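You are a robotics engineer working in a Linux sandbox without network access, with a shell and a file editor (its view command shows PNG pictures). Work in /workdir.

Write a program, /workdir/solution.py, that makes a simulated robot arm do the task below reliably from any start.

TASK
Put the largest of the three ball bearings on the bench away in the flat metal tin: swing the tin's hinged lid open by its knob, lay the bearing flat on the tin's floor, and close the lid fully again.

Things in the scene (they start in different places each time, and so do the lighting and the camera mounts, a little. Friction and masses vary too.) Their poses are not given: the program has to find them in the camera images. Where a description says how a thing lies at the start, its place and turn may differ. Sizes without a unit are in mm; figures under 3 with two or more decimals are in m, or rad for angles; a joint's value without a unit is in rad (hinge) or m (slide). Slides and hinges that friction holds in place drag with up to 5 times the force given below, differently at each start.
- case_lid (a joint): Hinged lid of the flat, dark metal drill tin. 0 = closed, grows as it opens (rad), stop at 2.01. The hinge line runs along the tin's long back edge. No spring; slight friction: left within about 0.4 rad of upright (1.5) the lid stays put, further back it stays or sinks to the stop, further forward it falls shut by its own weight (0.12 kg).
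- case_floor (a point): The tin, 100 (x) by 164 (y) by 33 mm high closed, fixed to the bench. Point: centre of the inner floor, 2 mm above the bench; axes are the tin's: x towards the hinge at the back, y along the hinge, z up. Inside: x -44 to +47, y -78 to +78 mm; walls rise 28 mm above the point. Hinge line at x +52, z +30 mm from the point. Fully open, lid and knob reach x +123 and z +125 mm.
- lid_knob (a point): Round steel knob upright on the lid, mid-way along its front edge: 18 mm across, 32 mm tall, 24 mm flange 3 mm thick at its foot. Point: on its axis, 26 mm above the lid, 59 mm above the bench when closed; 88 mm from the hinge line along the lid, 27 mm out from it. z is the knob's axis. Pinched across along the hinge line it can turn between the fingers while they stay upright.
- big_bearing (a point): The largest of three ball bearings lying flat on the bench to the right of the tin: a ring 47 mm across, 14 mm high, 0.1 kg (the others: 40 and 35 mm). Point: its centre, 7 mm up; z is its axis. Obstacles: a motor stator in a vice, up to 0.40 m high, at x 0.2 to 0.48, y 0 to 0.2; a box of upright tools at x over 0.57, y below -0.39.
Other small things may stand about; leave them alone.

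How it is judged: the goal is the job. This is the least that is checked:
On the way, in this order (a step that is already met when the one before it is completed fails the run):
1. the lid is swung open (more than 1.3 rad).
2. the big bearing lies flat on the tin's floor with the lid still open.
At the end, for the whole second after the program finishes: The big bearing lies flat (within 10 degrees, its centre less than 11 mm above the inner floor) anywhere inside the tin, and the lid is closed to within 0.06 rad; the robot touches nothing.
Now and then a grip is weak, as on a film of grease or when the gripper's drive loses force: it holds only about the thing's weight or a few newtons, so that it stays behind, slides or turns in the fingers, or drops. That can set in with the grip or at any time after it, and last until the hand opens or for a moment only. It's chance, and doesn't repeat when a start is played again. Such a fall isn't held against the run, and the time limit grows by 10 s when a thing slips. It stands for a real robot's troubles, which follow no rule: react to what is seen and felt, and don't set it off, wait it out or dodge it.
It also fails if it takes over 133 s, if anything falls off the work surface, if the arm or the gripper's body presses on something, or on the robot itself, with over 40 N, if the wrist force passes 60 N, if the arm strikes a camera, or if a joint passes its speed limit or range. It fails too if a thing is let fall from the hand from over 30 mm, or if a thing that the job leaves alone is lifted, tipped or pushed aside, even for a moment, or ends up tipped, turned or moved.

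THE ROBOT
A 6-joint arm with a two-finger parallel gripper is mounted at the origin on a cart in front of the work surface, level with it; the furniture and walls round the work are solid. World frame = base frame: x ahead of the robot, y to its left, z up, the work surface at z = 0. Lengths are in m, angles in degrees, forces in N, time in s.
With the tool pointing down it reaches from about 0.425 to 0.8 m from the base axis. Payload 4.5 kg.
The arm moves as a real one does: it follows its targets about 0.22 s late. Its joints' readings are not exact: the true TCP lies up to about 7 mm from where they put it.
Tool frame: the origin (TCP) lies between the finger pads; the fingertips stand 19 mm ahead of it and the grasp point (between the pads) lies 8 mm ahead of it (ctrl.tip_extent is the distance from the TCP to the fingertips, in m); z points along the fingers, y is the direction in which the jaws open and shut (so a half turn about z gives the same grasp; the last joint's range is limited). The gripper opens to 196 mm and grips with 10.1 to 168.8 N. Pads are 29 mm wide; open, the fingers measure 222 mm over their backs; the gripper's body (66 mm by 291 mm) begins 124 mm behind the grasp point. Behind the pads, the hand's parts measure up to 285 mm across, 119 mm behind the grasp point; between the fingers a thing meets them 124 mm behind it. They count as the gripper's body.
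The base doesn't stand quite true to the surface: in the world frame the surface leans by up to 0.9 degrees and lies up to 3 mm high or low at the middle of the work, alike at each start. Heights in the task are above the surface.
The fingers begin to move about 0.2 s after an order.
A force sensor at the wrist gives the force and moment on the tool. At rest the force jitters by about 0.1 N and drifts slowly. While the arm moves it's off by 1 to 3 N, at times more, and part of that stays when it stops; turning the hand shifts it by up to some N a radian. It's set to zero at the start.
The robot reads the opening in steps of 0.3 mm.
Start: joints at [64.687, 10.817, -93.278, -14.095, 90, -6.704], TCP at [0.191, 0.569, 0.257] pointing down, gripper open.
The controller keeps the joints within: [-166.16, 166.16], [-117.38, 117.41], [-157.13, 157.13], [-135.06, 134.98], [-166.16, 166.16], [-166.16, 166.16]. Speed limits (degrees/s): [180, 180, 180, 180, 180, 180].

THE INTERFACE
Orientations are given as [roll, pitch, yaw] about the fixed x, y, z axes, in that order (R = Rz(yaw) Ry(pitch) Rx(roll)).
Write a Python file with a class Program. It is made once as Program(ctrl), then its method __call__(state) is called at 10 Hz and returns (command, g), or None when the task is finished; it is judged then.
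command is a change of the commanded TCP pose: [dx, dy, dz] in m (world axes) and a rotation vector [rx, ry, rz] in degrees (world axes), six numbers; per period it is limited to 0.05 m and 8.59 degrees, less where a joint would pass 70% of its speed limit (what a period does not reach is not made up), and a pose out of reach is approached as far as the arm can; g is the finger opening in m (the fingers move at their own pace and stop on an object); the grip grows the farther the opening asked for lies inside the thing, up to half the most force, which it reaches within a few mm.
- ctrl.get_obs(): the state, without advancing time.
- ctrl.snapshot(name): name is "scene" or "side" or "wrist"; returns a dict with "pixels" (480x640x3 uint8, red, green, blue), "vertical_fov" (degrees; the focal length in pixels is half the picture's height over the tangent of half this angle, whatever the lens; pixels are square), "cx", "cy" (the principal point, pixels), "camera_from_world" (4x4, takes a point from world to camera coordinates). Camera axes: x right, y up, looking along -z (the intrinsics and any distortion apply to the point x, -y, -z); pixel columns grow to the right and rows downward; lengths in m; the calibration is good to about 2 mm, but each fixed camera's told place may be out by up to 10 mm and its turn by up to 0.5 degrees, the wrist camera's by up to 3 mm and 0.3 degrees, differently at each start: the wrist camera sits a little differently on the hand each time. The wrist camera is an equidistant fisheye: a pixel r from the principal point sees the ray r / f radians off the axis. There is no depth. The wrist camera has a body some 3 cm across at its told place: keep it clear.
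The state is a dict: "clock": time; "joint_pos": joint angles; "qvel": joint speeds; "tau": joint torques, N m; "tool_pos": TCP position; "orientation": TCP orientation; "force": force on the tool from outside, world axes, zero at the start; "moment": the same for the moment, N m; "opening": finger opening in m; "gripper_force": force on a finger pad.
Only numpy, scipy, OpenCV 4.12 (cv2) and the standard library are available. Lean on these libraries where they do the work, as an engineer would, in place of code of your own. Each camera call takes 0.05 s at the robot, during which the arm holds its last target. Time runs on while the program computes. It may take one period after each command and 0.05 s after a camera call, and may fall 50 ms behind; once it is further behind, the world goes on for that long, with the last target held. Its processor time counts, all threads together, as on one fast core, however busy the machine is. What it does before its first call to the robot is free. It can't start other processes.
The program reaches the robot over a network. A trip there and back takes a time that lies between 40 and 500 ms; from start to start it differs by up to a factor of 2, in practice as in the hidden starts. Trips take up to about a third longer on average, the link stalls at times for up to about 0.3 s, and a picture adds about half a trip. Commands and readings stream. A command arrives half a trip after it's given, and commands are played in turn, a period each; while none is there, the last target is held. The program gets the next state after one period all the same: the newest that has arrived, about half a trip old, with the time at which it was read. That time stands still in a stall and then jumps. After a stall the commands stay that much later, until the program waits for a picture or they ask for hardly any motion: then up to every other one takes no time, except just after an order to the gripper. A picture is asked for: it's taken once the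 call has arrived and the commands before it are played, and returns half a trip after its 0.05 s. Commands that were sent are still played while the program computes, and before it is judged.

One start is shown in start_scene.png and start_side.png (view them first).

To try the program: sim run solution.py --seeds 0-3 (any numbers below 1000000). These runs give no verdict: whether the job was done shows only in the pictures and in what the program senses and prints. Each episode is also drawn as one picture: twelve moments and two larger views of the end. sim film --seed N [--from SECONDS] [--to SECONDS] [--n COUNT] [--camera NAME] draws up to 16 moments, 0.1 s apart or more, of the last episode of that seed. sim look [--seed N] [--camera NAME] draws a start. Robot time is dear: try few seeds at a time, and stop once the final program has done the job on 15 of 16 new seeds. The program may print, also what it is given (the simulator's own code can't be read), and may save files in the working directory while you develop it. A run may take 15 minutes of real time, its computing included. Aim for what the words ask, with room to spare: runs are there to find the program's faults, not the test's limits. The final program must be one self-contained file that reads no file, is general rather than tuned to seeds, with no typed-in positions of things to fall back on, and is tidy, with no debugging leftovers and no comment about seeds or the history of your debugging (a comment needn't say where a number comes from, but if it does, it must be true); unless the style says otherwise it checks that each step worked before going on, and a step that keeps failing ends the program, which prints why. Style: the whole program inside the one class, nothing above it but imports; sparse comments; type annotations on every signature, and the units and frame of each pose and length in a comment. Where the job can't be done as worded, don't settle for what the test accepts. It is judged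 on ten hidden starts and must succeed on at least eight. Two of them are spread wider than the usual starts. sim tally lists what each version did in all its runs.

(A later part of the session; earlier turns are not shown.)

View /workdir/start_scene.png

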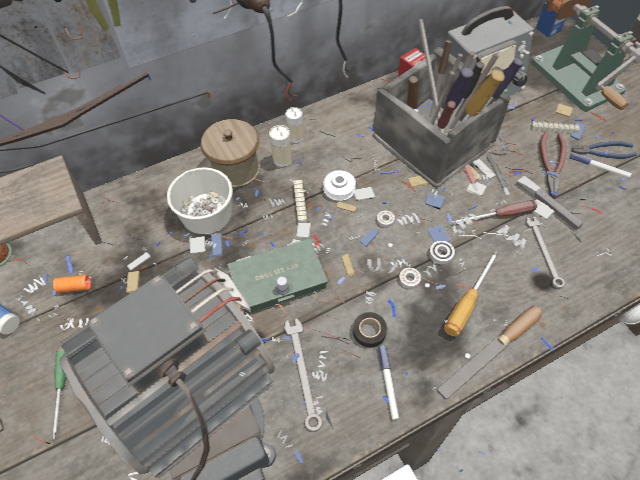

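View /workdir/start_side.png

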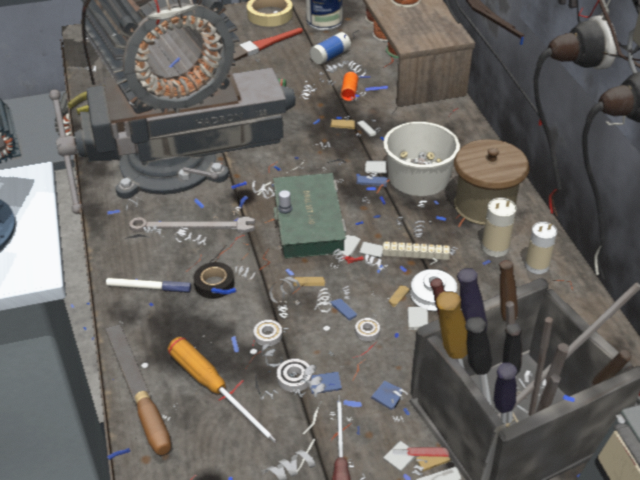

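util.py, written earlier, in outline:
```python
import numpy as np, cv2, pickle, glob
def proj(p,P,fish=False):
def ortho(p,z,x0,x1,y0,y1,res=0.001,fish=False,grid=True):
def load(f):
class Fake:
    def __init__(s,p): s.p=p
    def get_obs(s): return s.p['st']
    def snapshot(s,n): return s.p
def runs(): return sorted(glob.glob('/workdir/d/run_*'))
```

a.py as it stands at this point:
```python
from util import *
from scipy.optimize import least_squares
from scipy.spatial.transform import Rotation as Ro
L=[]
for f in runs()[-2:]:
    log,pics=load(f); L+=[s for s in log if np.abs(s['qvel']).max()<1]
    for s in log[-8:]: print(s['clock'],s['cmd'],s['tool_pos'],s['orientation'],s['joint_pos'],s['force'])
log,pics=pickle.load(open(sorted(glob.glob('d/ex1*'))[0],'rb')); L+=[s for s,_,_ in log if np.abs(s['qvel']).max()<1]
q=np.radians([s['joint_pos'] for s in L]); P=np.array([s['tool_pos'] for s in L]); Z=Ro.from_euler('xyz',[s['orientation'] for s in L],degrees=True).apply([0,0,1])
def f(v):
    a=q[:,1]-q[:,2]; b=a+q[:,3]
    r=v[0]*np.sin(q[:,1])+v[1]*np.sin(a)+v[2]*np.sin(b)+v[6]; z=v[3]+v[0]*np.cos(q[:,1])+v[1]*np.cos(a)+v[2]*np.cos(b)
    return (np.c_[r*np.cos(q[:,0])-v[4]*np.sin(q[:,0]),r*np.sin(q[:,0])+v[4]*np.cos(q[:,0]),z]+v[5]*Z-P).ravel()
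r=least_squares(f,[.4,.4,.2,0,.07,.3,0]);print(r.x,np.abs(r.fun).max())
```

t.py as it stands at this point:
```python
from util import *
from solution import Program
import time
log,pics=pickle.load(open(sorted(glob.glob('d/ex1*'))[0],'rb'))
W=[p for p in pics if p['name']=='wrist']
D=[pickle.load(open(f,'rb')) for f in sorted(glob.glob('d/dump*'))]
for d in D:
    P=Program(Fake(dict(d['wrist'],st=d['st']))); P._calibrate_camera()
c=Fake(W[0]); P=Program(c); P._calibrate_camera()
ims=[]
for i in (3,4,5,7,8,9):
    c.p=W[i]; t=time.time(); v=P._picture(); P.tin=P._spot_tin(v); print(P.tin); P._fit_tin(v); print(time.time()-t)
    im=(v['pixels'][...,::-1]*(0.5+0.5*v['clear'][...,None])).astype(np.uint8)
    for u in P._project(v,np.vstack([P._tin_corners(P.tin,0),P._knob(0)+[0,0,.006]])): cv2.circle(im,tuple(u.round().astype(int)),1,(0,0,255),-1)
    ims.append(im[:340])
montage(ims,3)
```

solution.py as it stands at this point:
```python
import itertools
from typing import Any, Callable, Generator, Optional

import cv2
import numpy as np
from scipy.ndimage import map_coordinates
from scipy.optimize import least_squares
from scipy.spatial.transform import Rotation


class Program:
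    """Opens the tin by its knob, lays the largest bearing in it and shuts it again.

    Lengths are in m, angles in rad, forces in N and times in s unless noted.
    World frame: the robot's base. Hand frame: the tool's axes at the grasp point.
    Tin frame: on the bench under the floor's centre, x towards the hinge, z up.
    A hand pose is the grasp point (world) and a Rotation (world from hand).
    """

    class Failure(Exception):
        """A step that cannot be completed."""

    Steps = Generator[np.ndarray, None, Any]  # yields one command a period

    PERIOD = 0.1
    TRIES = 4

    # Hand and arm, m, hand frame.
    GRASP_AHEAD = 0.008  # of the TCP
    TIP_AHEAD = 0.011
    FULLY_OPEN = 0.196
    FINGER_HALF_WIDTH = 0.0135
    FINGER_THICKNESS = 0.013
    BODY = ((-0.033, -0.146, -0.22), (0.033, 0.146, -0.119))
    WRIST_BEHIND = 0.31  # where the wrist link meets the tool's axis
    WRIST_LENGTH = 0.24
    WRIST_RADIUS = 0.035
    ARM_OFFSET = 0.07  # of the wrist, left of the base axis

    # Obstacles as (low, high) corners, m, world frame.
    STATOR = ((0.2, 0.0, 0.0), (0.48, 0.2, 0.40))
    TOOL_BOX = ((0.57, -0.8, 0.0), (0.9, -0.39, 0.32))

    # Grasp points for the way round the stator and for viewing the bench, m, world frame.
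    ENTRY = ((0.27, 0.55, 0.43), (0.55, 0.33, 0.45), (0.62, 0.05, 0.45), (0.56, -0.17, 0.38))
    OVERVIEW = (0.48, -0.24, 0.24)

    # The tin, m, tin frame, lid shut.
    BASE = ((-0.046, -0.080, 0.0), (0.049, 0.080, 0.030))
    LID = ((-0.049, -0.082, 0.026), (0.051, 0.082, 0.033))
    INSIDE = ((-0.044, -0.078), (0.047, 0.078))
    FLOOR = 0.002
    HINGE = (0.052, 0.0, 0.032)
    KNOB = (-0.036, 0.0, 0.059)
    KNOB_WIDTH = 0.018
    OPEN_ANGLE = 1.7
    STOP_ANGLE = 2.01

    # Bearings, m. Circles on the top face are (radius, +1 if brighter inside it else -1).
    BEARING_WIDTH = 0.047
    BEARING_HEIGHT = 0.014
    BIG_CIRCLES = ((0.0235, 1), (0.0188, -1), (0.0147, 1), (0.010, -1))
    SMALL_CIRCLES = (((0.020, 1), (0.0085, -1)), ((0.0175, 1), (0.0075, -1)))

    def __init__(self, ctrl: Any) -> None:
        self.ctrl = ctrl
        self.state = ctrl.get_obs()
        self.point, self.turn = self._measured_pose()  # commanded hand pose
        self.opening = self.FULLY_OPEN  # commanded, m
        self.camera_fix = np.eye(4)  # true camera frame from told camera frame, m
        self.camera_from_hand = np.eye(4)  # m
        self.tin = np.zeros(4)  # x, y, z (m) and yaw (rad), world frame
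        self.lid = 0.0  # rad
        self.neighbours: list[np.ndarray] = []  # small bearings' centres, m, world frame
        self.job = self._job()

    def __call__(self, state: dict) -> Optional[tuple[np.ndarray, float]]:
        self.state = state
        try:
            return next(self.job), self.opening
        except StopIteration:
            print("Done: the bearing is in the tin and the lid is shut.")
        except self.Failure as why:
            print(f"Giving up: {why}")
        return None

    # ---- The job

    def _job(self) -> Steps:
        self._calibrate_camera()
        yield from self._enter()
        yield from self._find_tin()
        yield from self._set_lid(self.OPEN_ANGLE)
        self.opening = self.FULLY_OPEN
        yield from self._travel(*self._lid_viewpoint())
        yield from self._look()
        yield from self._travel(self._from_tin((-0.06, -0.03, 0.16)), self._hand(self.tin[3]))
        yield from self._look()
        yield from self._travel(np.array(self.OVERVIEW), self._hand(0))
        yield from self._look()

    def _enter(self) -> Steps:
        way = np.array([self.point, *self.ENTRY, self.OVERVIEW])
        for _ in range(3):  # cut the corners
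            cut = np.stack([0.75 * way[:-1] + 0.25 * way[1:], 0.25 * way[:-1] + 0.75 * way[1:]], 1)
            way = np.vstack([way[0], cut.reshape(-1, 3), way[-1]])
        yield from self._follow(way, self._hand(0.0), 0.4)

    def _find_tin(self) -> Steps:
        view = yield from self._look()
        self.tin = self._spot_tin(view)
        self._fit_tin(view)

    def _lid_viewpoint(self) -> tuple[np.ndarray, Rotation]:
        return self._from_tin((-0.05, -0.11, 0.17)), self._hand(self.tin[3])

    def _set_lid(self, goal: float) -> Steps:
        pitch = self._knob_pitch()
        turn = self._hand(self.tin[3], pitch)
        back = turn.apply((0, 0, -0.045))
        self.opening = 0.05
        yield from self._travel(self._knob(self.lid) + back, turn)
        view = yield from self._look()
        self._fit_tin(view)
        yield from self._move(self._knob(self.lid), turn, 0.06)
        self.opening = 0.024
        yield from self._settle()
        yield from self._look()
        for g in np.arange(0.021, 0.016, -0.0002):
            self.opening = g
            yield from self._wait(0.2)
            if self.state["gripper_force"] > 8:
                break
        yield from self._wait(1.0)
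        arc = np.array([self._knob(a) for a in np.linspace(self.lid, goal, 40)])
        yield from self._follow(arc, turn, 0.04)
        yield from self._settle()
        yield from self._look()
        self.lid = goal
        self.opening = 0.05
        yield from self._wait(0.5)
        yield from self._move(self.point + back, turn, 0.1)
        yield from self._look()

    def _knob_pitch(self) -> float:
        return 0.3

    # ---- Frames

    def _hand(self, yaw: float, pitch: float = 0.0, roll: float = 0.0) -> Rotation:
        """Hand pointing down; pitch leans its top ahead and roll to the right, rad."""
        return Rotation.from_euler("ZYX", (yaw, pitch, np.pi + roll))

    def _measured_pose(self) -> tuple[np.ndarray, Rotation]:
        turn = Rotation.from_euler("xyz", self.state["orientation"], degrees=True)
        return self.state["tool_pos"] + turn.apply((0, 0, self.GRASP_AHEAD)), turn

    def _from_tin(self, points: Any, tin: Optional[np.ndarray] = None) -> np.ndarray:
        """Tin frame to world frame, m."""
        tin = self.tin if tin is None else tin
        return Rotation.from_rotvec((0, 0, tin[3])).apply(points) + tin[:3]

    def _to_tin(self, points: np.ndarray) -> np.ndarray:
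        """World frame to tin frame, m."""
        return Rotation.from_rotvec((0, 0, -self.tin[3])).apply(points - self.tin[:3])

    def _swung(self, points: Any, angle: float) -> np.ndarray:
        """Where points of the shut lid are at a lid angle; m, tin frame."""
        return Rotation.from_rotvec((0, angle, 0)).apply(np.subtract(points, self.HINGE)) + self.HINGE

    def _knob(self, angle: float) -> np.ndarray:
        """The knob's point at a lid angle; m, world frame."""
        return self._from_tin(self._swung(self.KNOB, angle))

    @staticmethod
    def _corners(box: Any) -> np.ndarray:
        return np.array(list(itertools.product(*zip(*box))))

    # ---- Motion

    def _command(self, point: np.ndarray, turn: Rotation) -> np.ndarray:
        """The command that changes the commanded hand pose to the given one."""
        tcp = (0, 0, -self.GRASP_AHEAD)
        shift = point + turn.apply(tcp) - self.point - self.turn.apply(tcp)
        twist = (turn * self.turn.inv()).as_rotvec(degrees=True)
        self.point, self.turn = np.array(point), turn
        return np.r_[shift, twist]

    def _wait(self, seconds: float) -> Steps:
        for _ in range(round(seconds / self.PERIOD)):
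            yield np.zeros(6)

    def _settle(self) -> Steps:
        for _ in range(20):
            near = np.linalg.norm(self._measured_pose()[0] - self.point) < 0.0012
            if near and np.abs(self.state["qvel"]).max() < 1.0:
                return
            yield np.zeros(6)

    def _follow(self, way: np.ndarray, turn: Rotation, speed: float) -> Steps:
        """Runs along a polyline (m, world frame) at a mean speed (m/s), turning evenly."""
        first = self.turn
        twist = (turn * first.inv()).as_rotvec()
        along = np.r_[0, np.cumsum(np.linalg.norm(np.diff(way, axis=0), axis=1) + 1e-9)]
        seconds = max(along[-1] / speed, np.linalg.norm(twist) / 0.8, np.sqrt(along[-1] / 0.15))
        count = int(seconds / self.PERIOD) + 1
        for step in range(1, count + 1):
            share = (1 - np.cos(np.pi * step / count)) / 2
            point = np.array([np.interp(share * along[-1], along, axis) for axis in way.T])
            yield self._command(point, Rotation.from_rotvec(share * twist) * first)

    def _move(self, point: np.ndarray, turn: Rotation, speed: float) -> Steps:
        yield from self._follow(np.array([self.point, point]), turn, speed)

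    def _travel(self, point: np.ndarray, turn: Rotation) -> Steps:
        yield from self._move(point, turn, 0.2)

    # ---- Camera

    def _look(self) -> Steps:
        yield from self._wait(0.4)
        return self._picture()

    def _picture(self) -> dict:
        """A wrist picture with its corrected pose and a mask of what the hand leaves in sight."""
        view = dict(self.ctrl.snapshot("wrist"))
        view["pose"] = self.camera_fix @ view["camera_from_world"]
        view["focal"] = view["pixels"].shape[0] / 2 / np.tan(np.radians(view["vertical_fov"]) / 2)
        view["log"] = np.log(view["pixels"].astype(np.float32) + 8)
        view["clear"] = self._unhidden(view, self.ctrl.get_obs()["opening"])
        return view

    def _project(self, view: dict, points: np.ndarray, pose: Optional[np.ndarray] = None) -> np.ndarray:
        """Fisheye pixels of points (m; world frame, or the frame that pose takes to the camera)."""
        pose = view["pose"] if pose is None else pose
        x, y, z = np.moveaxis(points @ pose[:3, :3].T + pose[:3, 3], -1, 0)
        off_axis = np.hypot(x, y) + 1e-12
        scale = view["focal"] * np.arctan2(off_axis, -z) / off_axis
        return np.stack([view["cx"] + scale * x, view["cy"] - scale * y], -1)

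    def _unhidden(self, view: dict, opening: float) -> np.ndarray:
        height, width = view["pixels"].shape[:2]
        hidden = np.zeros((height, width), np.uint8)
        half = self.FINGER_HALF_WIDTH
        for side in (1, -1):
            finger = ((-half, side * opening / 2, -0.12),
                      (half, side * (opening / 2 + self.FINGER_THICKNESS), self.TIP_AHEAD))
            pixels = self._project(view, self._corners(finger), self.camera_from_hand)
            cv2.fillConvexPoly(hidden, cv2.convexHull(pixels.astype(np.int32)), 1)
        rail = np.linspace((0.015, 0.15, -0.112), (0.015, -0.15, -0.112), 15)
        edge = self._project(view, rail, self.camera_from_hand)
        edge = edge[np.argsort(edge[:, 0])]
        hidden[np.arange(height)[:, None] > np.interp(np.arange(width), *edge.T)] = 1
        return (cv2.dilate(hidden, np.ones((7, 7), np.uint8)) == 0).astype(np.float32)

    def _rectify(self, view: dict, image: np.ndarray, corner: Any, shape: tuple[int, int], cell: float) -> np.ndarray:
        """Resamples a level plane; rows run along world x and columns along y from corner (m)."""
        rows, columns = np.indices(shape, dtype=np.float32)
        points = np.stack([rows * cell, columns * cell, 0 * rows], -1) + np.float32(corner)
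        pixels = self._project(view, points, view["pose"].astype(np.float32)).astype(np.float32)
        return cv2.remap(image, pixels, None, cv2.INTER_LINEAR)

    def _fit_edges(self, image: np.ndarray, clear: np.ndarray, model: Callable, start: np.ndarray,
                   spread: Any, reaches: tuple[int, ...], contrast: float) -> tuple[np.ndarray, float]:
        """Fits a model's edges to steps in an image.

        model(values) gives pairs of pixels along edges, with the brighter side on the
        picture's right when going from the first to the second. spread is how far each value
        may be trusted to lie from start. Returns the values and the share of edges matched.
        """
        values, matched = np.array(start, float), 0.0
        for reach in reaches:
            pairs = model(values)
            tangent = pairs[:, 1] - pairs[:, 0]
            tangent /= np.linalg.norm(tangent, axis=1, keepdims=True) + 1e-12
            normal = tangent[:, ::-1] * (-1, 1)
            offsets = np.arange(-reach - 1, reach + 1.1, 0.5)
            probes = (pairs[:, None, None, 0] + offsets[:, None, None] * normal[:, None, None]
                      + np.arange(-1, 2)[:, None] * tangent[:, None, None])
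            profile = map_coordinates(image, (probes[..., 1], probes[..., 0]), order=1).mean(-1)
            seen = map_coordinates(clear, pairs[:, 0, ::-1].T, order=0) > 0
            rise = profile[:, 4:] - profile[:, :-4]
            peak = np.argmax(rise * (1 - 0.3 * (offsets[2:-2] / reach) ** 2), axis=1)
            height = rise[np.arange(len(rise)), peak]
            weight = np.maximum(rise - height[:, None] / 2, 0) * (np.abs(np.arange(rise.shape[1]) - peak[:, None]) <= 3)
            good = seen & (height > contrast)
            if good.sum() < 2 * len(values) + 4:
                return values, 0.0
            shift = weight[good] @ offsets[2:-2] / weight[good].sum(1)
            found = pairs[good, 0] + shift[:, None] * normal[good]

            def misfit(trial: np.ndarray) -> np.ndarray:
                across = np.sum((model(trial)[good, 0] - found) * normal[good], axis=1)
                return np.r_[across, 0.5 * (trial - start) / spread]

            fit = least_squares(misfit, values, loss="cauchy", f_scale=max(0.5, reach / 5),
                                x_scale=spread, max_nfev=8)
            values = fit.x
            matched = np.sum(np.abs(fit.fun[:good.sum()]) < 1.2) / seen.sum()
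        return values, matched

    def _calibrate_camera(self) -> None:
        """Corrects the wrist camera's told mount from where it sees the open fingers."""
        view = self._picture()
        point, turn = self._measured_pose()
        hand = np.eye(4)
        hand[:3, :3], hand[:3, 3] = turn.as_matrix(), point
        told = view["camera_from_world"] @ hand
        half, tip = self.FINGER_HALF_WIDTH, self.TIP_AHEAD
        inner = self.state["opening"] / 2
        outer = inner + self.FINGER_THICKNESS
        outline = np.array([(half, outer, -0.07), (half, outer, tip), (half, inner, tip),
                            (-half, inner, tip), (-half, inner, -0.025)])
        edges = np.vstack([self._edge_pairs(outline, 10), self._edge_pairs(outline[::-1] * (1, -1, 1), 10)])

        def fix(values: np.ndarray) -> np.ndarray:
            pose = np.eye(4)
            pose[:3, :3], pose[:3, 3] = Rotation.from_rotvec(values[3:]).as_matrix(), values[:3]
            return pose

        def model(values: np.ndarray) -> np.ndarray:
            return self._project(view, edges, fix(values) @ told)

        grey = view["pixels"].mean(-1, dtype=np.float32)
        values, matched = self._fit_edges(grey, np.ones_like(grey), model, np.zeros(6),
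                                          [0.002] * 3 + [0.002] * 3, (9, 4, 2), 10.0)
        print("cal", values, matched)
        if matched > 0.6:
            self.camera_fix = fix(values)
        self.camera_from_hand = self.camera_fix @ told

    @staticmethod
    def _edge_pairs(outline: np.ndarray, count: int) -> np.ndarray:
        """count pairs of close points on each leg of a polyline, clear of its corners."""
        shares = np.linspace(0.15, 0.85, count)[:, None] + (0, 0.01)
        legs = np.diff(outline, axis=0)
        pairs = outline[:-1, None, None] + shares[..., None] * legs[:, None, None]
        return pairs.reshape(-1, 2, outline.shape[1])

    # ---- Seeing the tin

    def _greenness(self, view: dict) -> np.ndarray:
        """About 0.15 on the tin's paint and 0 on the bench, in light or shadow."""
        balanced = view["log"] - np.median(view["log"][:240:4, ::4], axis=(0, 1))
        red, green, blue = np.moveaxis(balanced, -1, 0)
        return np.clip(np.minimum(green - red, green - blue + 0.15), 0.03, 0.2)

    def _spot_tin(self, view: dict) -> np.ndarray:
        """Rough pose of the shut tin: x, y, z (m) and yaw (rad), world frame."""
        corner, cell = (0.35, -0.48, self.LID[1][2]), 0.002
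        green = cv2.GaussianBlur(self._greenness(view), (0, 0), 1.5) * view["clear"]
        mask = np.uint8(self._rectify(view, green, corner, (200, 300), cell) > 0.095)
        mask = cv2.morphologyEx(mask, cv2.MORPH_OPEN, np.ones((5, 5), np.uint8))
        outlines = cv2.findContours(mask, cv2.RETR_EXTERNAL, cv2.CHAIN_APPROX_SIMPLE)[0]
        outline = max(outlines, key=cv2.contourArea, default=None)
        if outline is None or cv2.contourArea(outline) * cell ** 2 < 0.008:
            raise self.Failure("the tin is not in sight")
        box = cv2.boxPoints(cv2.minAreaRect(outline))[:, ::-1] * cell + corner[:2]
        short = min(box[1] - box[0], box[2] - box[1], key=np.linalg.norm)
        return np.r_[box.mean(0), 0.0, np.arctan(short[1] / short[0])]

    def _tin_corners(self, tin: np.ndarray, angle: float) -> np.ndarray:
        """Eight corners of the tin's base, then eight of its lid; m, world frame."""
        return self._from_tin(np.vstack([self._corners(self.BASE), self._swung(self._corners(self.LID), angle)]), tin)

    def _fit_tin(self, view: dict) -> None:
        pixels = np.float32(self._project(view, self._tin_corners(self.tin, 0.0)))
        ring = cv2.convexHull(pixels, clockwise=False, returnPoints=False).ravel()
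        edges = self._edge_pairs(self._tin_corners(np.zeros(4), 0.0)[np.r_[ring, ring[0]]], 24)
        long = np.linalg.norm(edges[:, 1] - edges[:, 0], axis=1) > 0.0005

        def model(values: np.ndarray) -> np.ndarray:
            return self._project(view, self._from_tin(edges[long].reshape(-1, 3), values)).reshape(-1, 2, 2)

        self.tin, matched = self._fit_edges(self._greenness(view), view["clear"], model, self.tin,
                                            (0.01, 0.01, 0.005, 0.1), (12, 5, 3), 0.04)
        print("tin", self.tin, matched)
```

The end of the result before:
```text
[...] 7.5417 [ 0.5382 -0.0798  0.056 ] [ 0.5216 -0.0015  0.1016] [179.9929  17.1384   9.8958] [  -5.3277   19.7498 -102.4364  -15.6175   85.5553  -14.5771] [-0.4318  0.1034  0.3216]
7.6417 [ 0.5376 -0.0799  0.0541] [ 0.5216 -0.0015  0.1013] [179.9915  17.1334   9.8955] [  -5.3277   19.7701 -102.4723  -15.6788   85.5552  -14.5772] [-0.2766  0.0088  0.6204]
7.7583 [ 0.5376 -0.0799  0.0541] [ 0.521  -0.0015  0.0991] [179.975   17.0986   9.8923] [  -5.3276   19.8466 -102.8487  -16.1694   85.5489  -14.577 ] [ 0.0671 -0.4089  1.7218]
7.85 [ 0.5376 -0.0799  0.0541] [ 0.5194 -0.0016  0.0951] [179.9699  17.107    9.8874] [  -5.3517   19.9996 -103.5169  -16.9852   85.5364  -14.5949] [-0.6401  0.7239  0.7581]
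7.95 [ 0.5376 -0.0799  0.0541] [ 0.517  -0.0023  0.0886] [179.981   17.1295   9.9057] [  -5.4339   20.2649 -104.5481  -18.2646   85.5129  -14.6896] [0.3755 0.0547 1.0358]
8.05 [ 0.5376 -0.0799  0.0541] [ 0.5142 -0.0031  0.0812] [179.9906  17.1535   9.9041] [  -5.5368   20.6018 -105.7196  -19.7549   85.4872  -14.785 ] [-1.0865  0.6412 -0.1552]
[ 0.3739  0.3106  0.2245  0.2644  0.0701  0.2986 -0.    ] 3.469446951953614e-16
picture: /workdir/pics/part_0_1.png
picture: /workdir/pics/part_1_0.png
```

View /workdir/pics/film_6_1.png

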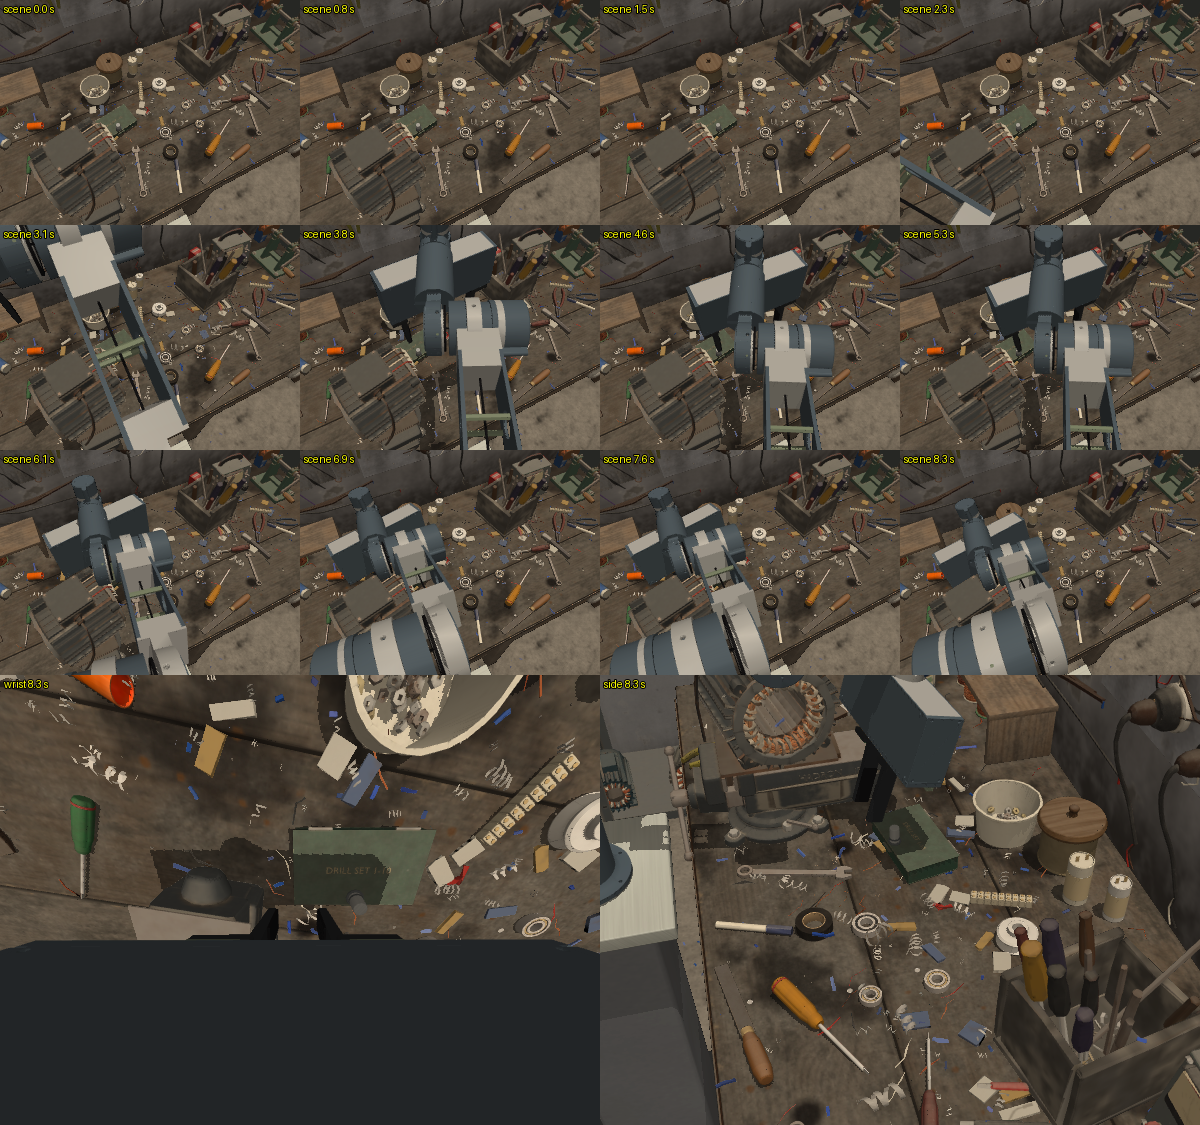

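```bash
cd /workdir; cat > a.py <<'E'
from util import *
log,pics=pickle.load(open(sorted(glob.glob('d/ex1*'))[0],'rb'))
W=[p for p in pics if p['name']=='wrist']; S=[p for p in pics if p['name']=='side'][0]; C=[p for p in pics if p['name']=='scene'][0]
from scipy.optimize import least_squares
def tri(obs):
    r=least_squares(lambda X:np.concatenate([proj(p,X,p['name']=='wrist')-u for p,u in obs]),[.5,0,.1]); print(r.x,np.abs(r.fun).max())
tri([(W[2],(363,243)),(W[4],(143,249)),(W[3],(204,224))])
tri([(W[2],(298,243)),(W[4],(73,251)),(W[3],(146,227))])
def box(im,p,lo,hi,col):
    import itertools
    c=np.array(list(itertools.product(*zip(lo,hi))))
    for i in range(8):
        for j in (1,2,4):
            if not i&j: cv2.polylines(im,[(proj(p,np.linspace(c[i],c[i|j],20),p['name']=='wrist')*1.5).astype(np.int32)],False,col)
ims=[]
for p in (S,C,W[3],W[7]):
    im=cv2.resize(p['pixels'][...,::-1],None,fx=1.5,fy=1.5)
    box(im,p,(0.2,0.05,0),(0.56,0.15,0.14),(0,0,255)); box(im,p,(0.57,-0.7,0),(0.8,-0.39,0.26),(0,255,0)); ims.append(im)
montage(ims,2)
E
python3 a.py
```

View /workdir/o.png

```text
[0.5468 0.0373 0.1271] 1.9746641121968764
[0.5438 0.1372 0.1262] 1.7432200917190528
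```

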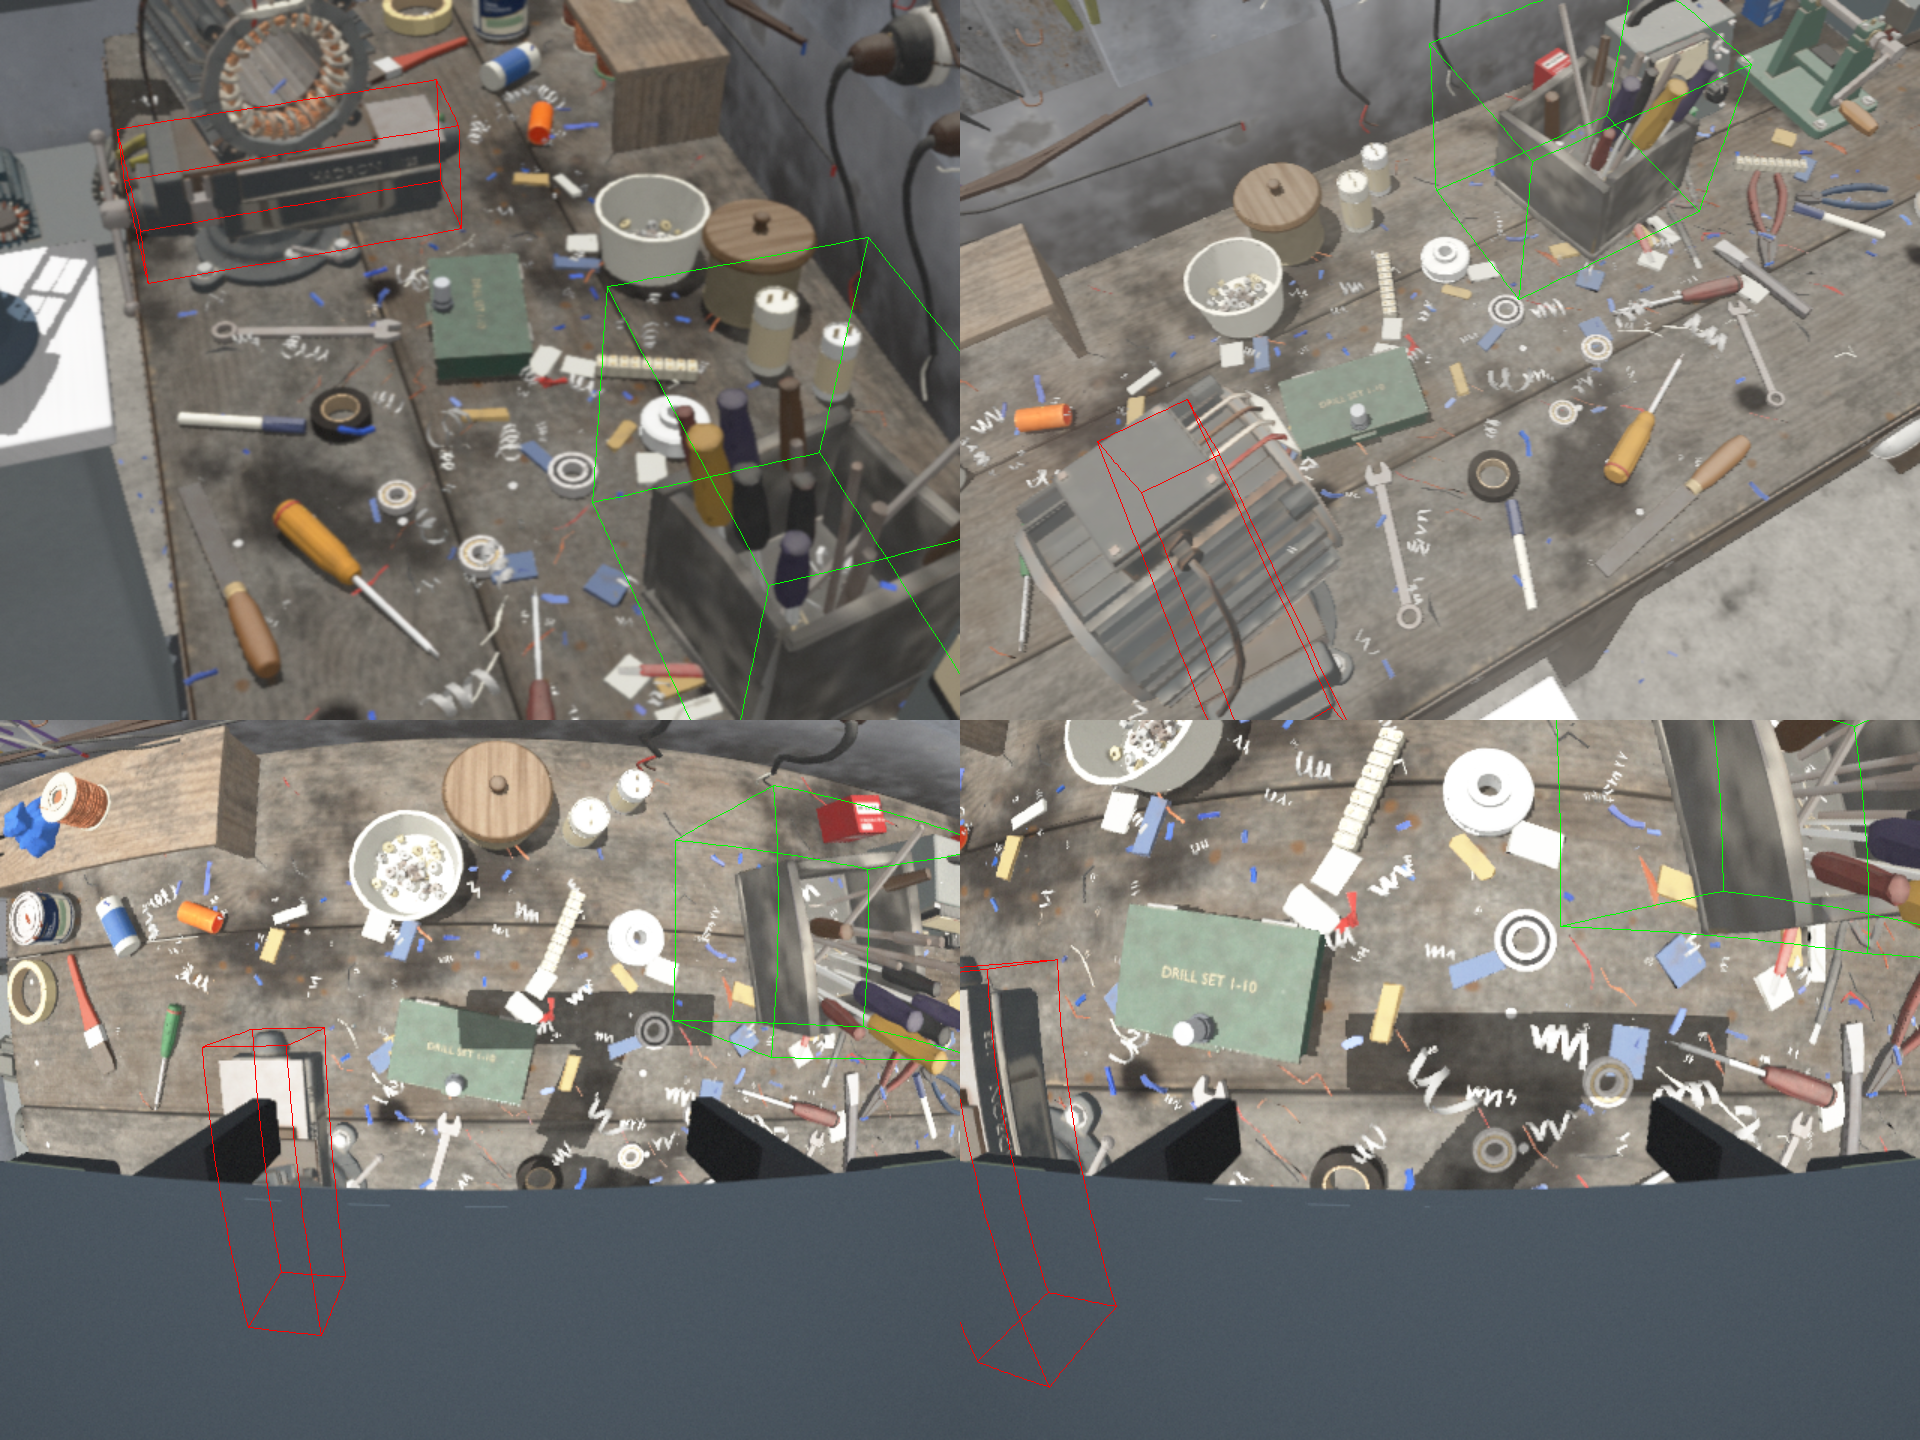

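```bash
cd /workdir; cat > ed.py <<'E'
s=open('solution.py').read()
def between(a,b,new):
    global s
    i=s.index(a); j=s.index(b,i) if b else len(s); s=s[:i]+new+s[j:]
def rep(a,b):
    global s
    assert s.count(a)==1,(a,s.count(a)); s=s.replace(a,b)
def save(): open('solution.py','w').write(s)
E
cat > e1.py <<'E'
from ed import *
import ed
rep('''    WRIST_BEHIND = 0.31  # where the wrist link meets the tool's axis
    WRIST_LENGTH = 0.24
    WRIST_RADIUS = 0.035
''','''    WRIST_BEHIND = 0.307  # where the wrist link meets the tool's axis
    WRIST_LENGTH = 0.25
    WRIST_RADIUS = 0.04
''')
rep('''    TOOL_BOX =''','''    VICE = ((0.2, 0.03, 0.0), (0.555, 0.15, 0.135))
    TOOL_BOX =''')
rep("OVERVIEW = (0.48, -0.24, 0.24)","OVERVIEW = (0.46, -0.26, 0.21)")
between("    def _job(","    # ---- Frames",'''    def _job(self) -> Steps:
        self._calibrate_camera()
        yield from self._enter()
        view = yield from self._look()
        self.tin = self._spot_tin(view)
        self._fit_tin(view)
        self._find_bearing(view)
        view = yield from self._open_lid()
        yield from self._stow_bearing(view)
        yield from self._shut_lid()

    def _enter(self) -> Steps:
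        way = np.array([self.point, *self.ENTRY, self.OVERVIEW])
        for _ in range(3):  # cut the corners
            cut = np.stack([0.75 * way[:-1] + 0.25 * way[1:], 0.25 * way[:-1] + 0.75 * way[1:]], 1)
            way = np.vstack([way[0], cut.reshape(-1, 3), way[-1]])
        yield from self._follow(way, self._hand(0.0), 0.28)

    def _survey(self) -> Steps:
        """Views the bench from above, notes the lid's angle and returns the view."""
        yield from self._travel(np.array(self.OVERVIEW), self._hand(0.0))
        view = yield from self._look()
        self._measure_lid(view)
        return view

    def _open_lid(self) -> Steps:
        """Returns a view of the bench with the lid open."""
        for _ in range(self.TRIES):
            yield from self._swing_lid(self.OPEN_ANGLE)
            view = yield from self._survey()
            if self.lid > self.OPEN_ANGLE - 0.2:
                return view
            print(f"The lid is at {self.lid:.2f} rad, not open.")
        raise self.Failure("the lid does not stay open")

    def _shut_lid(self) -> Steps:
        for _ in range(self.TRIES):
            if (yield from self._swing_lid(0.0)):
                self._measure_lid((yield from self._look()))
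            else:
                yield from self._survey()
            if self.lid < 0.035:
                yield from self._settle()
                return
            print(f"The lid is at {self.lid:.2f} rad, not shut.")
        raise self.Failure("the lid does not shut")

    def _swing_lid(self, goal: float) -> Steps:
        """Takes the lid to an angle (rad) and lets go; returns whether the knob stayed in hand."""
        turn = self._knob_grasp(goal)
        back = turn.apply((0, 0, -0.045))
        self.opening = self.KNOB_WIDTH + 0.03
        yield from self._travel(self._knob(self.lid) + back, turn)
        if self.lid < 0.035:
            self._fit_tin((yield from self._look()))
        yield from self._settle()
        yield from self._move(self._knob(self.lid), turn, 0.06)
        yield from self._settle()
        held = yield from self._grip(self.KNOB_WIDTH)
        if held:
            arc = np.array([self._knob(angle) for angle in np.linspace(self.lid, max(goal, 0.05), 40)])
            yield from self._follow(arc, turn, 0.045, stop=self._lost)
            yield from self._settle()
            if goal == 0 and not self._lost():
                yield from self._feel_down(self._knob(-0.02)[2])
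            held = not self._lost()
        yield from self._release(self.KNOB_WIDTH + 0.03)
        yield from self._move(self.point + back, turn, 0.1)
        self.lid = goal
        return held

    def _stow_bearing(self, view: dict) -> Steps:
        for attempt in range(self.TRIES + 1):
            bearing = self._find_bearing(view)
            if bearing is None:
                view = yield from self._survey()
                continue
            if self._lies_in_tin(bearing):
                return
            if attempt == self.TRIES:
                break
            if (yield from self._pick(bearing, view)) and (yield from self._place()):
                view = yield from self._look()
                self._measure_lid(view)
            else:
                print("The bearing is not in the hand.")
                yield from self._release(self.BEARING_WIDTH + 0.012)
                yield from self._move(np.r_[self.point[:2], max(self.point[2], 0.09)], self.turn, 0.1)
                view = yield from self._survey()
        raise self.Failure("the bearing is not lying flat in the tin")

    def _lies_in_tin(self, bearing: np.ndarray) -> bool:
        low, high = self.INSIDE
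        inside = self._to_tin(bearing)[:2]
        return bool(np.all(inside > low) and np.all(inside < high))

    def _pick(self, bearing: np.ndarray, view: dict) -> Steps:
        """Grips the bearing (centre of its foot; m, world frame); returns whether it is held."""
        self.opening = self.BEARING_WIDTH + 0.016
        turn = self._bearing_grasp(bearing)
        yield from self._travel(bearing + (0, 0, 0.06), turn)
        bearing = self._fit_bearing((yield from self._look()), bearing)
        if bearing is None:
            return False
        yield from self._settle()
        low = bearing + (0, 0, self.TIP_AHEAD)
        yield from self._follow(np.array([self.point, low + (0, 0, 0.04), low + (0, 0, 0.007)]), turn, 0.06)
        yield from self._settle()
        if (yield from self._feel_down(low[2] - 0.006)):
            print("touch", self._measured_pose()[0][2] - low[2])
            yield from self._move(self._measured_pose()[0] + (0, 0, 0.002), turn, 0.02)
            yield from self._settle()
        return (yield from self._grip(self.BEARING_WIDTH))

    def _place(self) -> Steps:
        """Carries the gripped bearing to the tin's floor; returns whether it got there in hand."""
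        spot, turn = self._resting_pose()
        above = spot + (0, 0, 0.042)
        yield from self._follow(np.array([self.point, np.r_[self.point[:2], above[2]]]), self.turn, 0.08, stop=self._lost)
        if not self._lost():
            yield from self._travel(above, turn, stop=self._lost)
        if not self._lost():
            yield from self._settle()
            yield from self._move(spot + (0, 0, 0.008), turn, 0.05)
            yield from self._settle()
        if self._lost():
            return False
        touched = yield from self._feel_down(spot[2] - 0.006)
        print("floor", touched, self._measured_pose()[0][2] - spot[2])
        yield from self._release(self.BEARING_WIDTH + 0.008)
        yield from self._move(self.point + (0, 0, 0.05), turn, 0.1)
        self.opening = 0.1
        yield from self._travel(self._from_tin((-0.05, -0.14, 0.17)), self._hand(self.tin[3]))
        return True

    # ---- Fingers and touch

    def _grip(self, width: float) -> Steps:
        """Closes lightly on a thing of the given width (m); returns whether it is there."""
        self.opening = width - 0.001
        for _ in range(20):
            yield np.zeros(6)
            if self.state["gripper_force"] > 8:
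                break
        yield from self._wait(0.3)
        return not self._lost() and abs(self.state["opening"] - width) < 0.003

    def _lost(self) -> bool:
        return self.state["gripper_force"] < 0.2

    def _release(self, opening: float) -> Steps:
        self.opening = opening
        for _ in range(20):
            yield np.zeros(6)
            if self.state["opening"] > opening - 0.003:
                return

    def _feel_down(self, lowest: float) -> Steps:
        """Lowers the hand to a height (m, world frame) or until it touches; returns whether it did.

        The command never leads the reading by much, which bounds the force despite the delay.
        """
        rest = self.state["force"][2]
        for _ in range(80):
            height = self._measured_pose()[0][2]
            if self.state["force"][2] - rest > 4:
                yield self._command(np.r_[self.point[:2], height], self.turn)
                return True
            if height < lowest + 0.0006:
                break
            target = min(self.point[2], max(lowest, height - 0.0022, self.point[2] - 0.0006))
            yield self._command(np.r_[self.point[:2], target], self.turn)
        return False

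    # ---- Keeping clear

    def _knob_grasp(self, goal: float) -> Rotation:
        """The most upright hand that keeps clear while swinging the lid to an angle (rad)."""
        arc = np.array([self._knob(angle) for angle in np.linspace(self.lid, goal, 6)])
        pitches = np.arange(max(0.0, self.lid - self.OPEN_ANGLE), 0.5, 0.05)
        turns = [self._hand(self.tin[3], pitch) for pitch in pitches]
        costs = [self._crowding(arc, turn.as_matrix()[None], self._fixtures(0.03)).max() for turn in turns]
        return turns[int(np.argmin(costs + 0.2 * pitches))]

    def _bearing_grasp(self, bearing: np.ndarray) -> Rotation:
        """The upright hand with the most room round the bearing (m, world frame)."""
        bearing_angle = np.arctan2(bearing[1], bearing[0])
        yaws = np.arange(-1.7, min(2.0, bearing_angle + 2.6), 0.05)
        turns = Rotation.concatenate([self._hand(yaw) for yaw in yaws])
        point = bearing[None] + (0, 0, self.TIP_AHEAD + 0.002)
        costs = self._crowding(point, turns.as_matrix(), self._obstacles())
        return turns[int(np.argmin(costs + 0.03 * np.abs(yaws - self.tin[3])))]

    def _resting_pose(self) -> tuple[np.ndarray, Rotation]:
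        """Where the hand lays the bearing down: mid-floor and level unless the stator is near."""
        options = list(itertools.product((0.0, -0.012, -0.024), (0.0, 0.03, 0.06, 0.09, 0.12)))
        spots = np.array([self._from_tin((0.0, y, self.FLOOR + self.TIP_AHEAD + 0.002)) for y, _ in options])
        turns = Rotation.concatenate([self._hand(self.tin[3], roll=roll) for _, roll in options])
        costs = self._crowding(spots, turns.as_matrix(), self._fixtures(0.015))
        best = int(np.argmin(costs + np.array(options) @ (-1.0, 1.0)))
        print("rest", options[best], costs[best])
        return spots[best], turns[best]

    def _fixtures(self, margin: float) -> list[tuple]:
        """Obstacles as (box, its origin (m, world frame), its axes, room wanted (m), weight)."""
        origin, axes = np.zeros(3), np.eye(3)
        return [(self.STATOR, origin, axes, margin, 1.0), (self.VICE, origin, axes, margin, 1.0),
                (self.TOOL_BOX, origin, axes, margin, 0.1)]

    def _obstacles(self) -> list[tuple]:
        """The fixtures, the tin's walls, lid and knob, and the small bearings."""
        yaw = Rotation.from_rotvec((0, 0, self.tin[3]))
        lid_origin = self._from_tin(self._swung((0, 0, 0), self.lid))
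        lid_axes = (yaw * Rotation.from_rotvec((0, self.lid, 0))).as_matrix()
        knob = np.add(self.KNOB, ((-0.009, -0.009, -0.026), (0.009, 0.009, 0.006)))
        obstacles = self._fixtures(0.02) + [(box, lid_origin, lid_axes, 0.015, 1.0) for box in (self.LID, knob)]
        for axis, end in itertools.product((0, 1), (0, 1)):
            wall = np.array(self.BASE)
            wall[1 - end, axis] = self.INSIDE[end][axis]
            obstacles.append((wall, self.tin[:3], yaw.as_matrix(), 0.01, 1.0))
        small = ((-0.017, -0.017, 0.0), (0.017, 0.017, 0.012))
        return obstacles + [(small, centre, np.eye(3), 0.02, 2.0) for centre in self.neighbours]

    def _crowding(self, points: np.ndarray, turns: np.ndarray, obstacles: list[tuple]) -> np.ndarray:
        """How far each hand pose (m, rotation matrix; world frame) falls short of the room wanted."""
        half, inner = self.FINGER_HALF_WIDTH, self.opening / 2
        outer = inner + self.FINGER_THICKNESS
        (x0, y0, z0), (x1, y1, z1) = self.BODY
        skin = np.array([
            *itertools.product((-half, half), (-outer, -inner, inner, outer), (self.TIP_AHEAD, -0.01)),
            *itertools.product((-half, half), (-outer, outer), (-0.035, -0.06, -0.09)),
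            *itertools.product((x0, x1), np.linspace(y0, y1, 9), (z0, z1)),
            (0.095, 0.0, -0.22)])  # the camera's outer edge
        skin = points[:, None] + skin @ turns.transpose(0, 2, 1)
        wrist = points - self.WRIST_BEHIND * turns[:, :, 2]
        base = np.arctan2(wrist[:, 1], wrist[:, 0]) - np.arcsin(self.ARM_OFFSET / np.hypot(*wrist[:, :2].T))
        link = np.cross(turns[:, :, 2], np.c_[-np.sin(base), np.cos(base), 0 * base])
        link = wrist[:, None] - np.linspace(0, self.WRIST_LENGTH, 5)[:, None] * link[:, None]
        samples = np.concatenate([skin, link], axis=1).astype(np.float32)
        radii = np.r_[np.zeros(skin.shape[1]), np.full(link.shape[1], self.WRIST_RADIUS)]
        cost = np.zeros(len(samples))
        for box, origin, axes, margin, weight in obstacles:
            low, high = np.float32(box)
            local = np.float32(axes.T) @ (samples.reshape(-1, 3) - np.float32(origin)).T
            outside = np.maximum(low[:, None] - local, local - high[:, None])
            distance = np.linalg.norm(np.maximum(outside, 0), axis=0) + np.minimum(outside.max(0), 0)
            gap = (distance.reshape(len(samples), -1) - radii).min(1)
            cost += weight * np.maximum(1 - gap / margin, 0) ** 2
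        return cost

''')
between("    def _settle(","    # ---- Camera",'''    def _settle(self) -> Steps:
        for _ in range(25):
            error = np.linalg.norm(self._measured_pose()[0] - self.point)
            if error < 0.004 and np.abs(self.state["qvel"]).max() < 0.6:
                return
            yield np.zeros(6)
        if error > 0.012:
            raise self.Failure("the arm does not get to where it is sent")

    def _follow(self, way: np.ndarray, turn: Rotation, speed: float, shares: Optional[np.ndarray] = None,
                stop: Optional[Callable[[], bool]] = None) -> Steps:
        """Runs along a polyline (m, world frame) at a mean speed (m/s) while turning to turn.

        shares is how much of the turn is done at each point. Ends early once stop() holds.
        """
        first = self.turn
        twist = (turn * first.inv()).as_rotvec()
        shares = np.linspace(0, 1, len(way)) if shares is None else shares
        legs = np.diff(np.c_[way, 0.32 * np.linalg.norm(twist) * shares], axis=0)
        along = np.r_[0, np.cumsum(np.linalg.norm(legs, axis=1) + 1e-9)]
        count = int(max(along[-1] / speed, np.sqrt(along[-1] / 0.15)) / self.PERIOD) + 1
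        for step in range(1, count + 1):
            if stop is not None and stop():
                return
            done = along[-1] * (1 - np.cos(np.pi * step / count)) / 2
            *point, share = [np.interp(done, along, axis) for axis in (*way.T, shares)]
            yield self._command(np.array(point), Rotation.from_rotvec(share * twist) * first)

    def _move(self, point: np.ndarray, turn: Rotation, speed: float) -> Steps:
        yield from self._follow(np.array([self.point, point]), turn, speed)

    def _travel(self, point: np.ndarray, turn: Rotation, stop: Optional[Callable[[], bool]] = None) -> Steps:
        """Moves to a hand pose on the clearest of a family of Bezier curves."""
        u = np.linspace(0, 1, 17)
        blend = np.c_[(1 - u) ** 2, 2 * u * (1 - u), u ** 2]
        twist = (turn * self.turn.inv()).as_rotvec()
        obstacles = self._obstacles()
        best_cost, best = np.inf, None
        detours = itertools.product((0, -0.08, -0.16, 0.08), (0, -0.1, 0.1), (0, 0.08, 0.18), (0.5, 0, 1))
        for *shift, bend in sorted(detours, key=self._detour_cost):
            cost = self._detour_cost((*shift, bend))
            if cost >= best_cost:
                break
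            way = blend @ (self.point, (self.point + point) / 2 + shift, point)
            shares = blend @ (0, bend, 1)
            turns = Rotation.from_rotvec(shares[:, None] * twist) * self.turn
            cost += self._crowding(way, turns.as_matrix(), obstacles).sum()
            cost += 100 * np.maximum(0.43 - np.hypot(*way[:, :2].T), 0).sum()
            if cost < best_cost:
                best_cost, best = cost, (way, shares)
        print("travel", round(best_cost, 2), best[0][8] - (self.point + point) / 2, best[1][8])
        yield from self._follow(best[0], turn, 0.22, best[1], stop)

    @staticmethod
    def _detour_cost(detour: tuple) -> float:
        return 3 * float(np.linalg.norm(detour[:3])) + 0.1 * abs(detour[3] - 0.5)

''')
ed.s+='''
    def _measure_lid(self, view: dict) -> None:
        """Sets the lid's angle to the one whose outline best covers what is green."""
        green = (np.clip(self._greenness(view), 0.05, 0.13) - 0.09) * view["clear"]

        def cover(angle: float) -> float:
            pixels = self._project(view, self._tin_corners(self.tin, angle))
            mask = np.zeros(green.shape, np.uint8)
            for box in pixels[:8], pixels[8:]:
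                cv2.fillConvexPoly(mask, cv2.convexHull(np.int32(box * 16)), 1, shift=4)
            return cv2.mean(green, mask)[0] * cv2.countNonZero(mask)

        self.lid = max(np.arange(0, self.STOP_ANGLE, 0.02), key=cover)
        print("lid", self.lid)

    # ---- Seeing the bearings

    def _find_bearing(self, view: dict) -> Optional[np.ndarray]:
        """The centre of the big bearing's foot (m, world frame), if it is seen lying flat."""
        corner, cell = np.array((0.28, -0.58, self.tin[2] + self.BEARING_HEIGHT)), 0.001
        plan = self._rectify(view, np.dstack([view["log"].mean(-1), view["clear"]]), corner, (440, 640), cell)
        slope = np.stack([cv2.Sobel(plan[..., 0], cv2.CV_32F, *order) for order in ((0, 1), (1, 0))]) / 8
        slope *= plan[..., 1] / np.hypot(np.hypot(*slope), 0.05)
        offsets = np.mgrid[-27:28, -27:28] * cell
        radius = np.hypot(*offsets) + 1e-9

        def match(circles: tuple) -> np.ndarray:
            rings = [sign * np.exp(-((radius - size) / 0.0008) ** 2) for size, sign in circles]
            kernel = -sum(rings) / np.abs(rings).sum() * offsets / radius
            return sum(cv2.filter2D(part, -1, np.float32(weights)) for part, weights in zip(slope, kernel))

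        def take_peak(score: np.ndarray) -> tuple[float, np.ndarray]:
            _, value, _, (column, row) = cv2.minMaxLoc(score * free)
            cv2.circle(free, (column, row), 30, 0, -1)
            return value, corner + (row * cell, column * cell, -self.BEARING_HEIGHT)

        free = np.ones(plan.shape[:2], np.float32)
        value, centre = take_peak(match(self.BIG_CIRCLES))
        small = [take_peak(match(circles)) for circles in self.SMALL_CIRCLES]
        print("bearing", round(value, 2), centre, small)
        if not self.neighbours:
            self.neighbours = [place for score, place in small if score > 0.35]
        return self._fit_bearing(view, centre) if value > 0.3 else None

    def _fit_bearing(self, view: dict, centre: np.ndarray) -> Optional[np.ndarray]:
        """Refines the centre of the big bearing's foot (m, world frame); None if it is not there."""
        angles = np.linspace(0, 2 * np.pi, 36, endpoint=False)[:, None]
        edges = np.vstack([
            np.dstack([size * np.cos(around), size * np.sin(around), 0 * around + self.BEARING_HEIGHT])
            for size, sign in self.BIG_CIRCLES for around in [angles - (0, 0.01 * sign)]])

        def model(values: np.ndarray) -> np.ndarray:
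            return self._project(view, edges + values)

        grey = view["pixels"].mean(-1, dtype=np.float32)
        centre, matched = self._fit_edges(grey, view["clear"], model, centre, (0.005, 0.005, 0.004), (5, 3, 2), 12.0)
        print("fit", centre, matched)
        return centre if matched > 0.5 else None
'''
save()
E
python3 e1.py; cat > t.py <<'E'
from util import *
from solution import Program
import time
for f in runs()[-2:]:
    log,pics=load(f); c=Fake(pics[0]); P=Program(c); P._calibrate_camera()
    c.p=pics[1]; v=P._picture(); P.tin=P._spot_tin(v); P._fit_tin(v)
    t=time.time(); P._measure_lid(v); print(time.time()-t); b=P._find_bearing(v); print(time.time()-t)
    P.opening=.048; print('knob',P._knob_grasp(1.7).as_euler('ZYX')); P.lid=1.7; P.opening=.063
    R=P._bearing_grasp(b); print(R.as_euler('ZYX')); s,r=P._resting_pose()
    P.point=b+[0,0,.055]; P.turn=R; t=time.time(); n=len(list(P._travel(s+[0,0,.042],r))); print(n,time.time()-t)
    for p in pics[2:]:
        c.p=p; v=P._picture(); P._measure_lid(v); P._find_bearing(v)
E
python3 t.py
```

```text
cal [ 0.0001 -0.0002  0.0011 -0.0067 -0.0002  0.0022] 1.0
tin [ 0.5351 -0.1223 -0.0079 -0.1981] 0.9270833333333334
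lid 0.0
0.017490386962890625
bearing 0.93 [ 0.561  -0.363  -0.0079] [(0.8635278940200806, array([ 0.451 , -0.433 , -0.0079])), (0.6733265519142151, array([ 0.395 , -0.34  , -0.0079]))]
fit [ 0.5611 -0.3622 -0.0055] 1.0
0.09890913963317871
knob [-0.1981  0.4     3.1416]
[-1.4     0.      3.1416]
rest (-0.024, 0.03) 0.0004452127058133881
travel 0.63 [-0.04  0.    0.  ] 0.25
22 0.03300809860229492
lid 0.02
bearing 0.68 [ 0.558  -0.368  -0.0079] [(0.6236469149589539, array([ 0.359 , -0.226 , -0.0079])), (0.8644585609436035, array([ 0.393 , -0.343 , -0.0079]))]
fit [ 0.5595 -0.3632 -0.0031] 1.0
lid 0.02
bearing 0.19 [ 0.396  -0.341  -0.0079] [(0.3602474629878998, array([ 0.358 , -0.227 , -0.0079])), (0.3455315828323364, array([ 0.371 , -0.273 , -0.0079]))]
lid 0.02
bearing 0.95 [ 0.557  -0.367  -0.0079] [(0.8346766233444214, array([ 0.447 , -0.436 , -0.0079])), (0.43114495277404785, array([ 0.432 , -0.312 , -0.0079]))]
fit [ 0.5597 -0.3623 -0.0031] 1.0
lid 0.0
bearing 0.93 [ 0.558  -0.366  -0.0079] [(0.7568513751029968, array([ 0.448 , -0.435 , -0.0079])), (0.6456319689750671, array([ 0.394 , -0.342 , -0.0079]))]
fit [ 0.5602 -0.3622 -0.003 ] 1.0
lid 0.02
bearing 0.93 [ 0.561  -0.364  -0.0079] [(0.8771194815635681, array([ 0.45  , -0.433 , -0.0079])), (0.7920652627944946, array([ 0.395 , -0.341 , -0.0079]))]
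fit [ 0.5606 -0.3617 -0.0034] 1.0
cal [-0.0024 -0.0008  0.0009 -0.0018  0.0002  0.0008] 0.9875
tin [ 0.5738 -0.0726 -0.0101  0.1727] 0.9479166666666666
lid 0.0
0.015525102615356445
bearing 0.94 [ 0.447  -0.245  -0.0101] [(0.9100022315979004, array([ 0.525 , -0.39  , -0.0101])), (0.8169546127319336, array([ 0.42  , -0.391 , -0.0101]))]
fit [ 0.4477 -0.2443 -0.0077] 1.0
0.09055590629577637
knob [0.1727 0.45   3.1416]
[0.15   0.     3.1416]
rest (-0.024, 0.12) 0.453141952692132
travel 0.51 [0. 0. 0.] 0.75
12 0.024455547332763672
lid 0.04
bearing 0.31 [ 0.444  -0.251  -0.0101] [(0.7446998357772827, array([ 0.522 , -0.398 , -0.0101])), (0.3353003263473511, array([ 0.687 , -0.022 , -0.0101]))]
fit [ 0.4451 -0.2485 -0.0074] 0.3875968992248062
```

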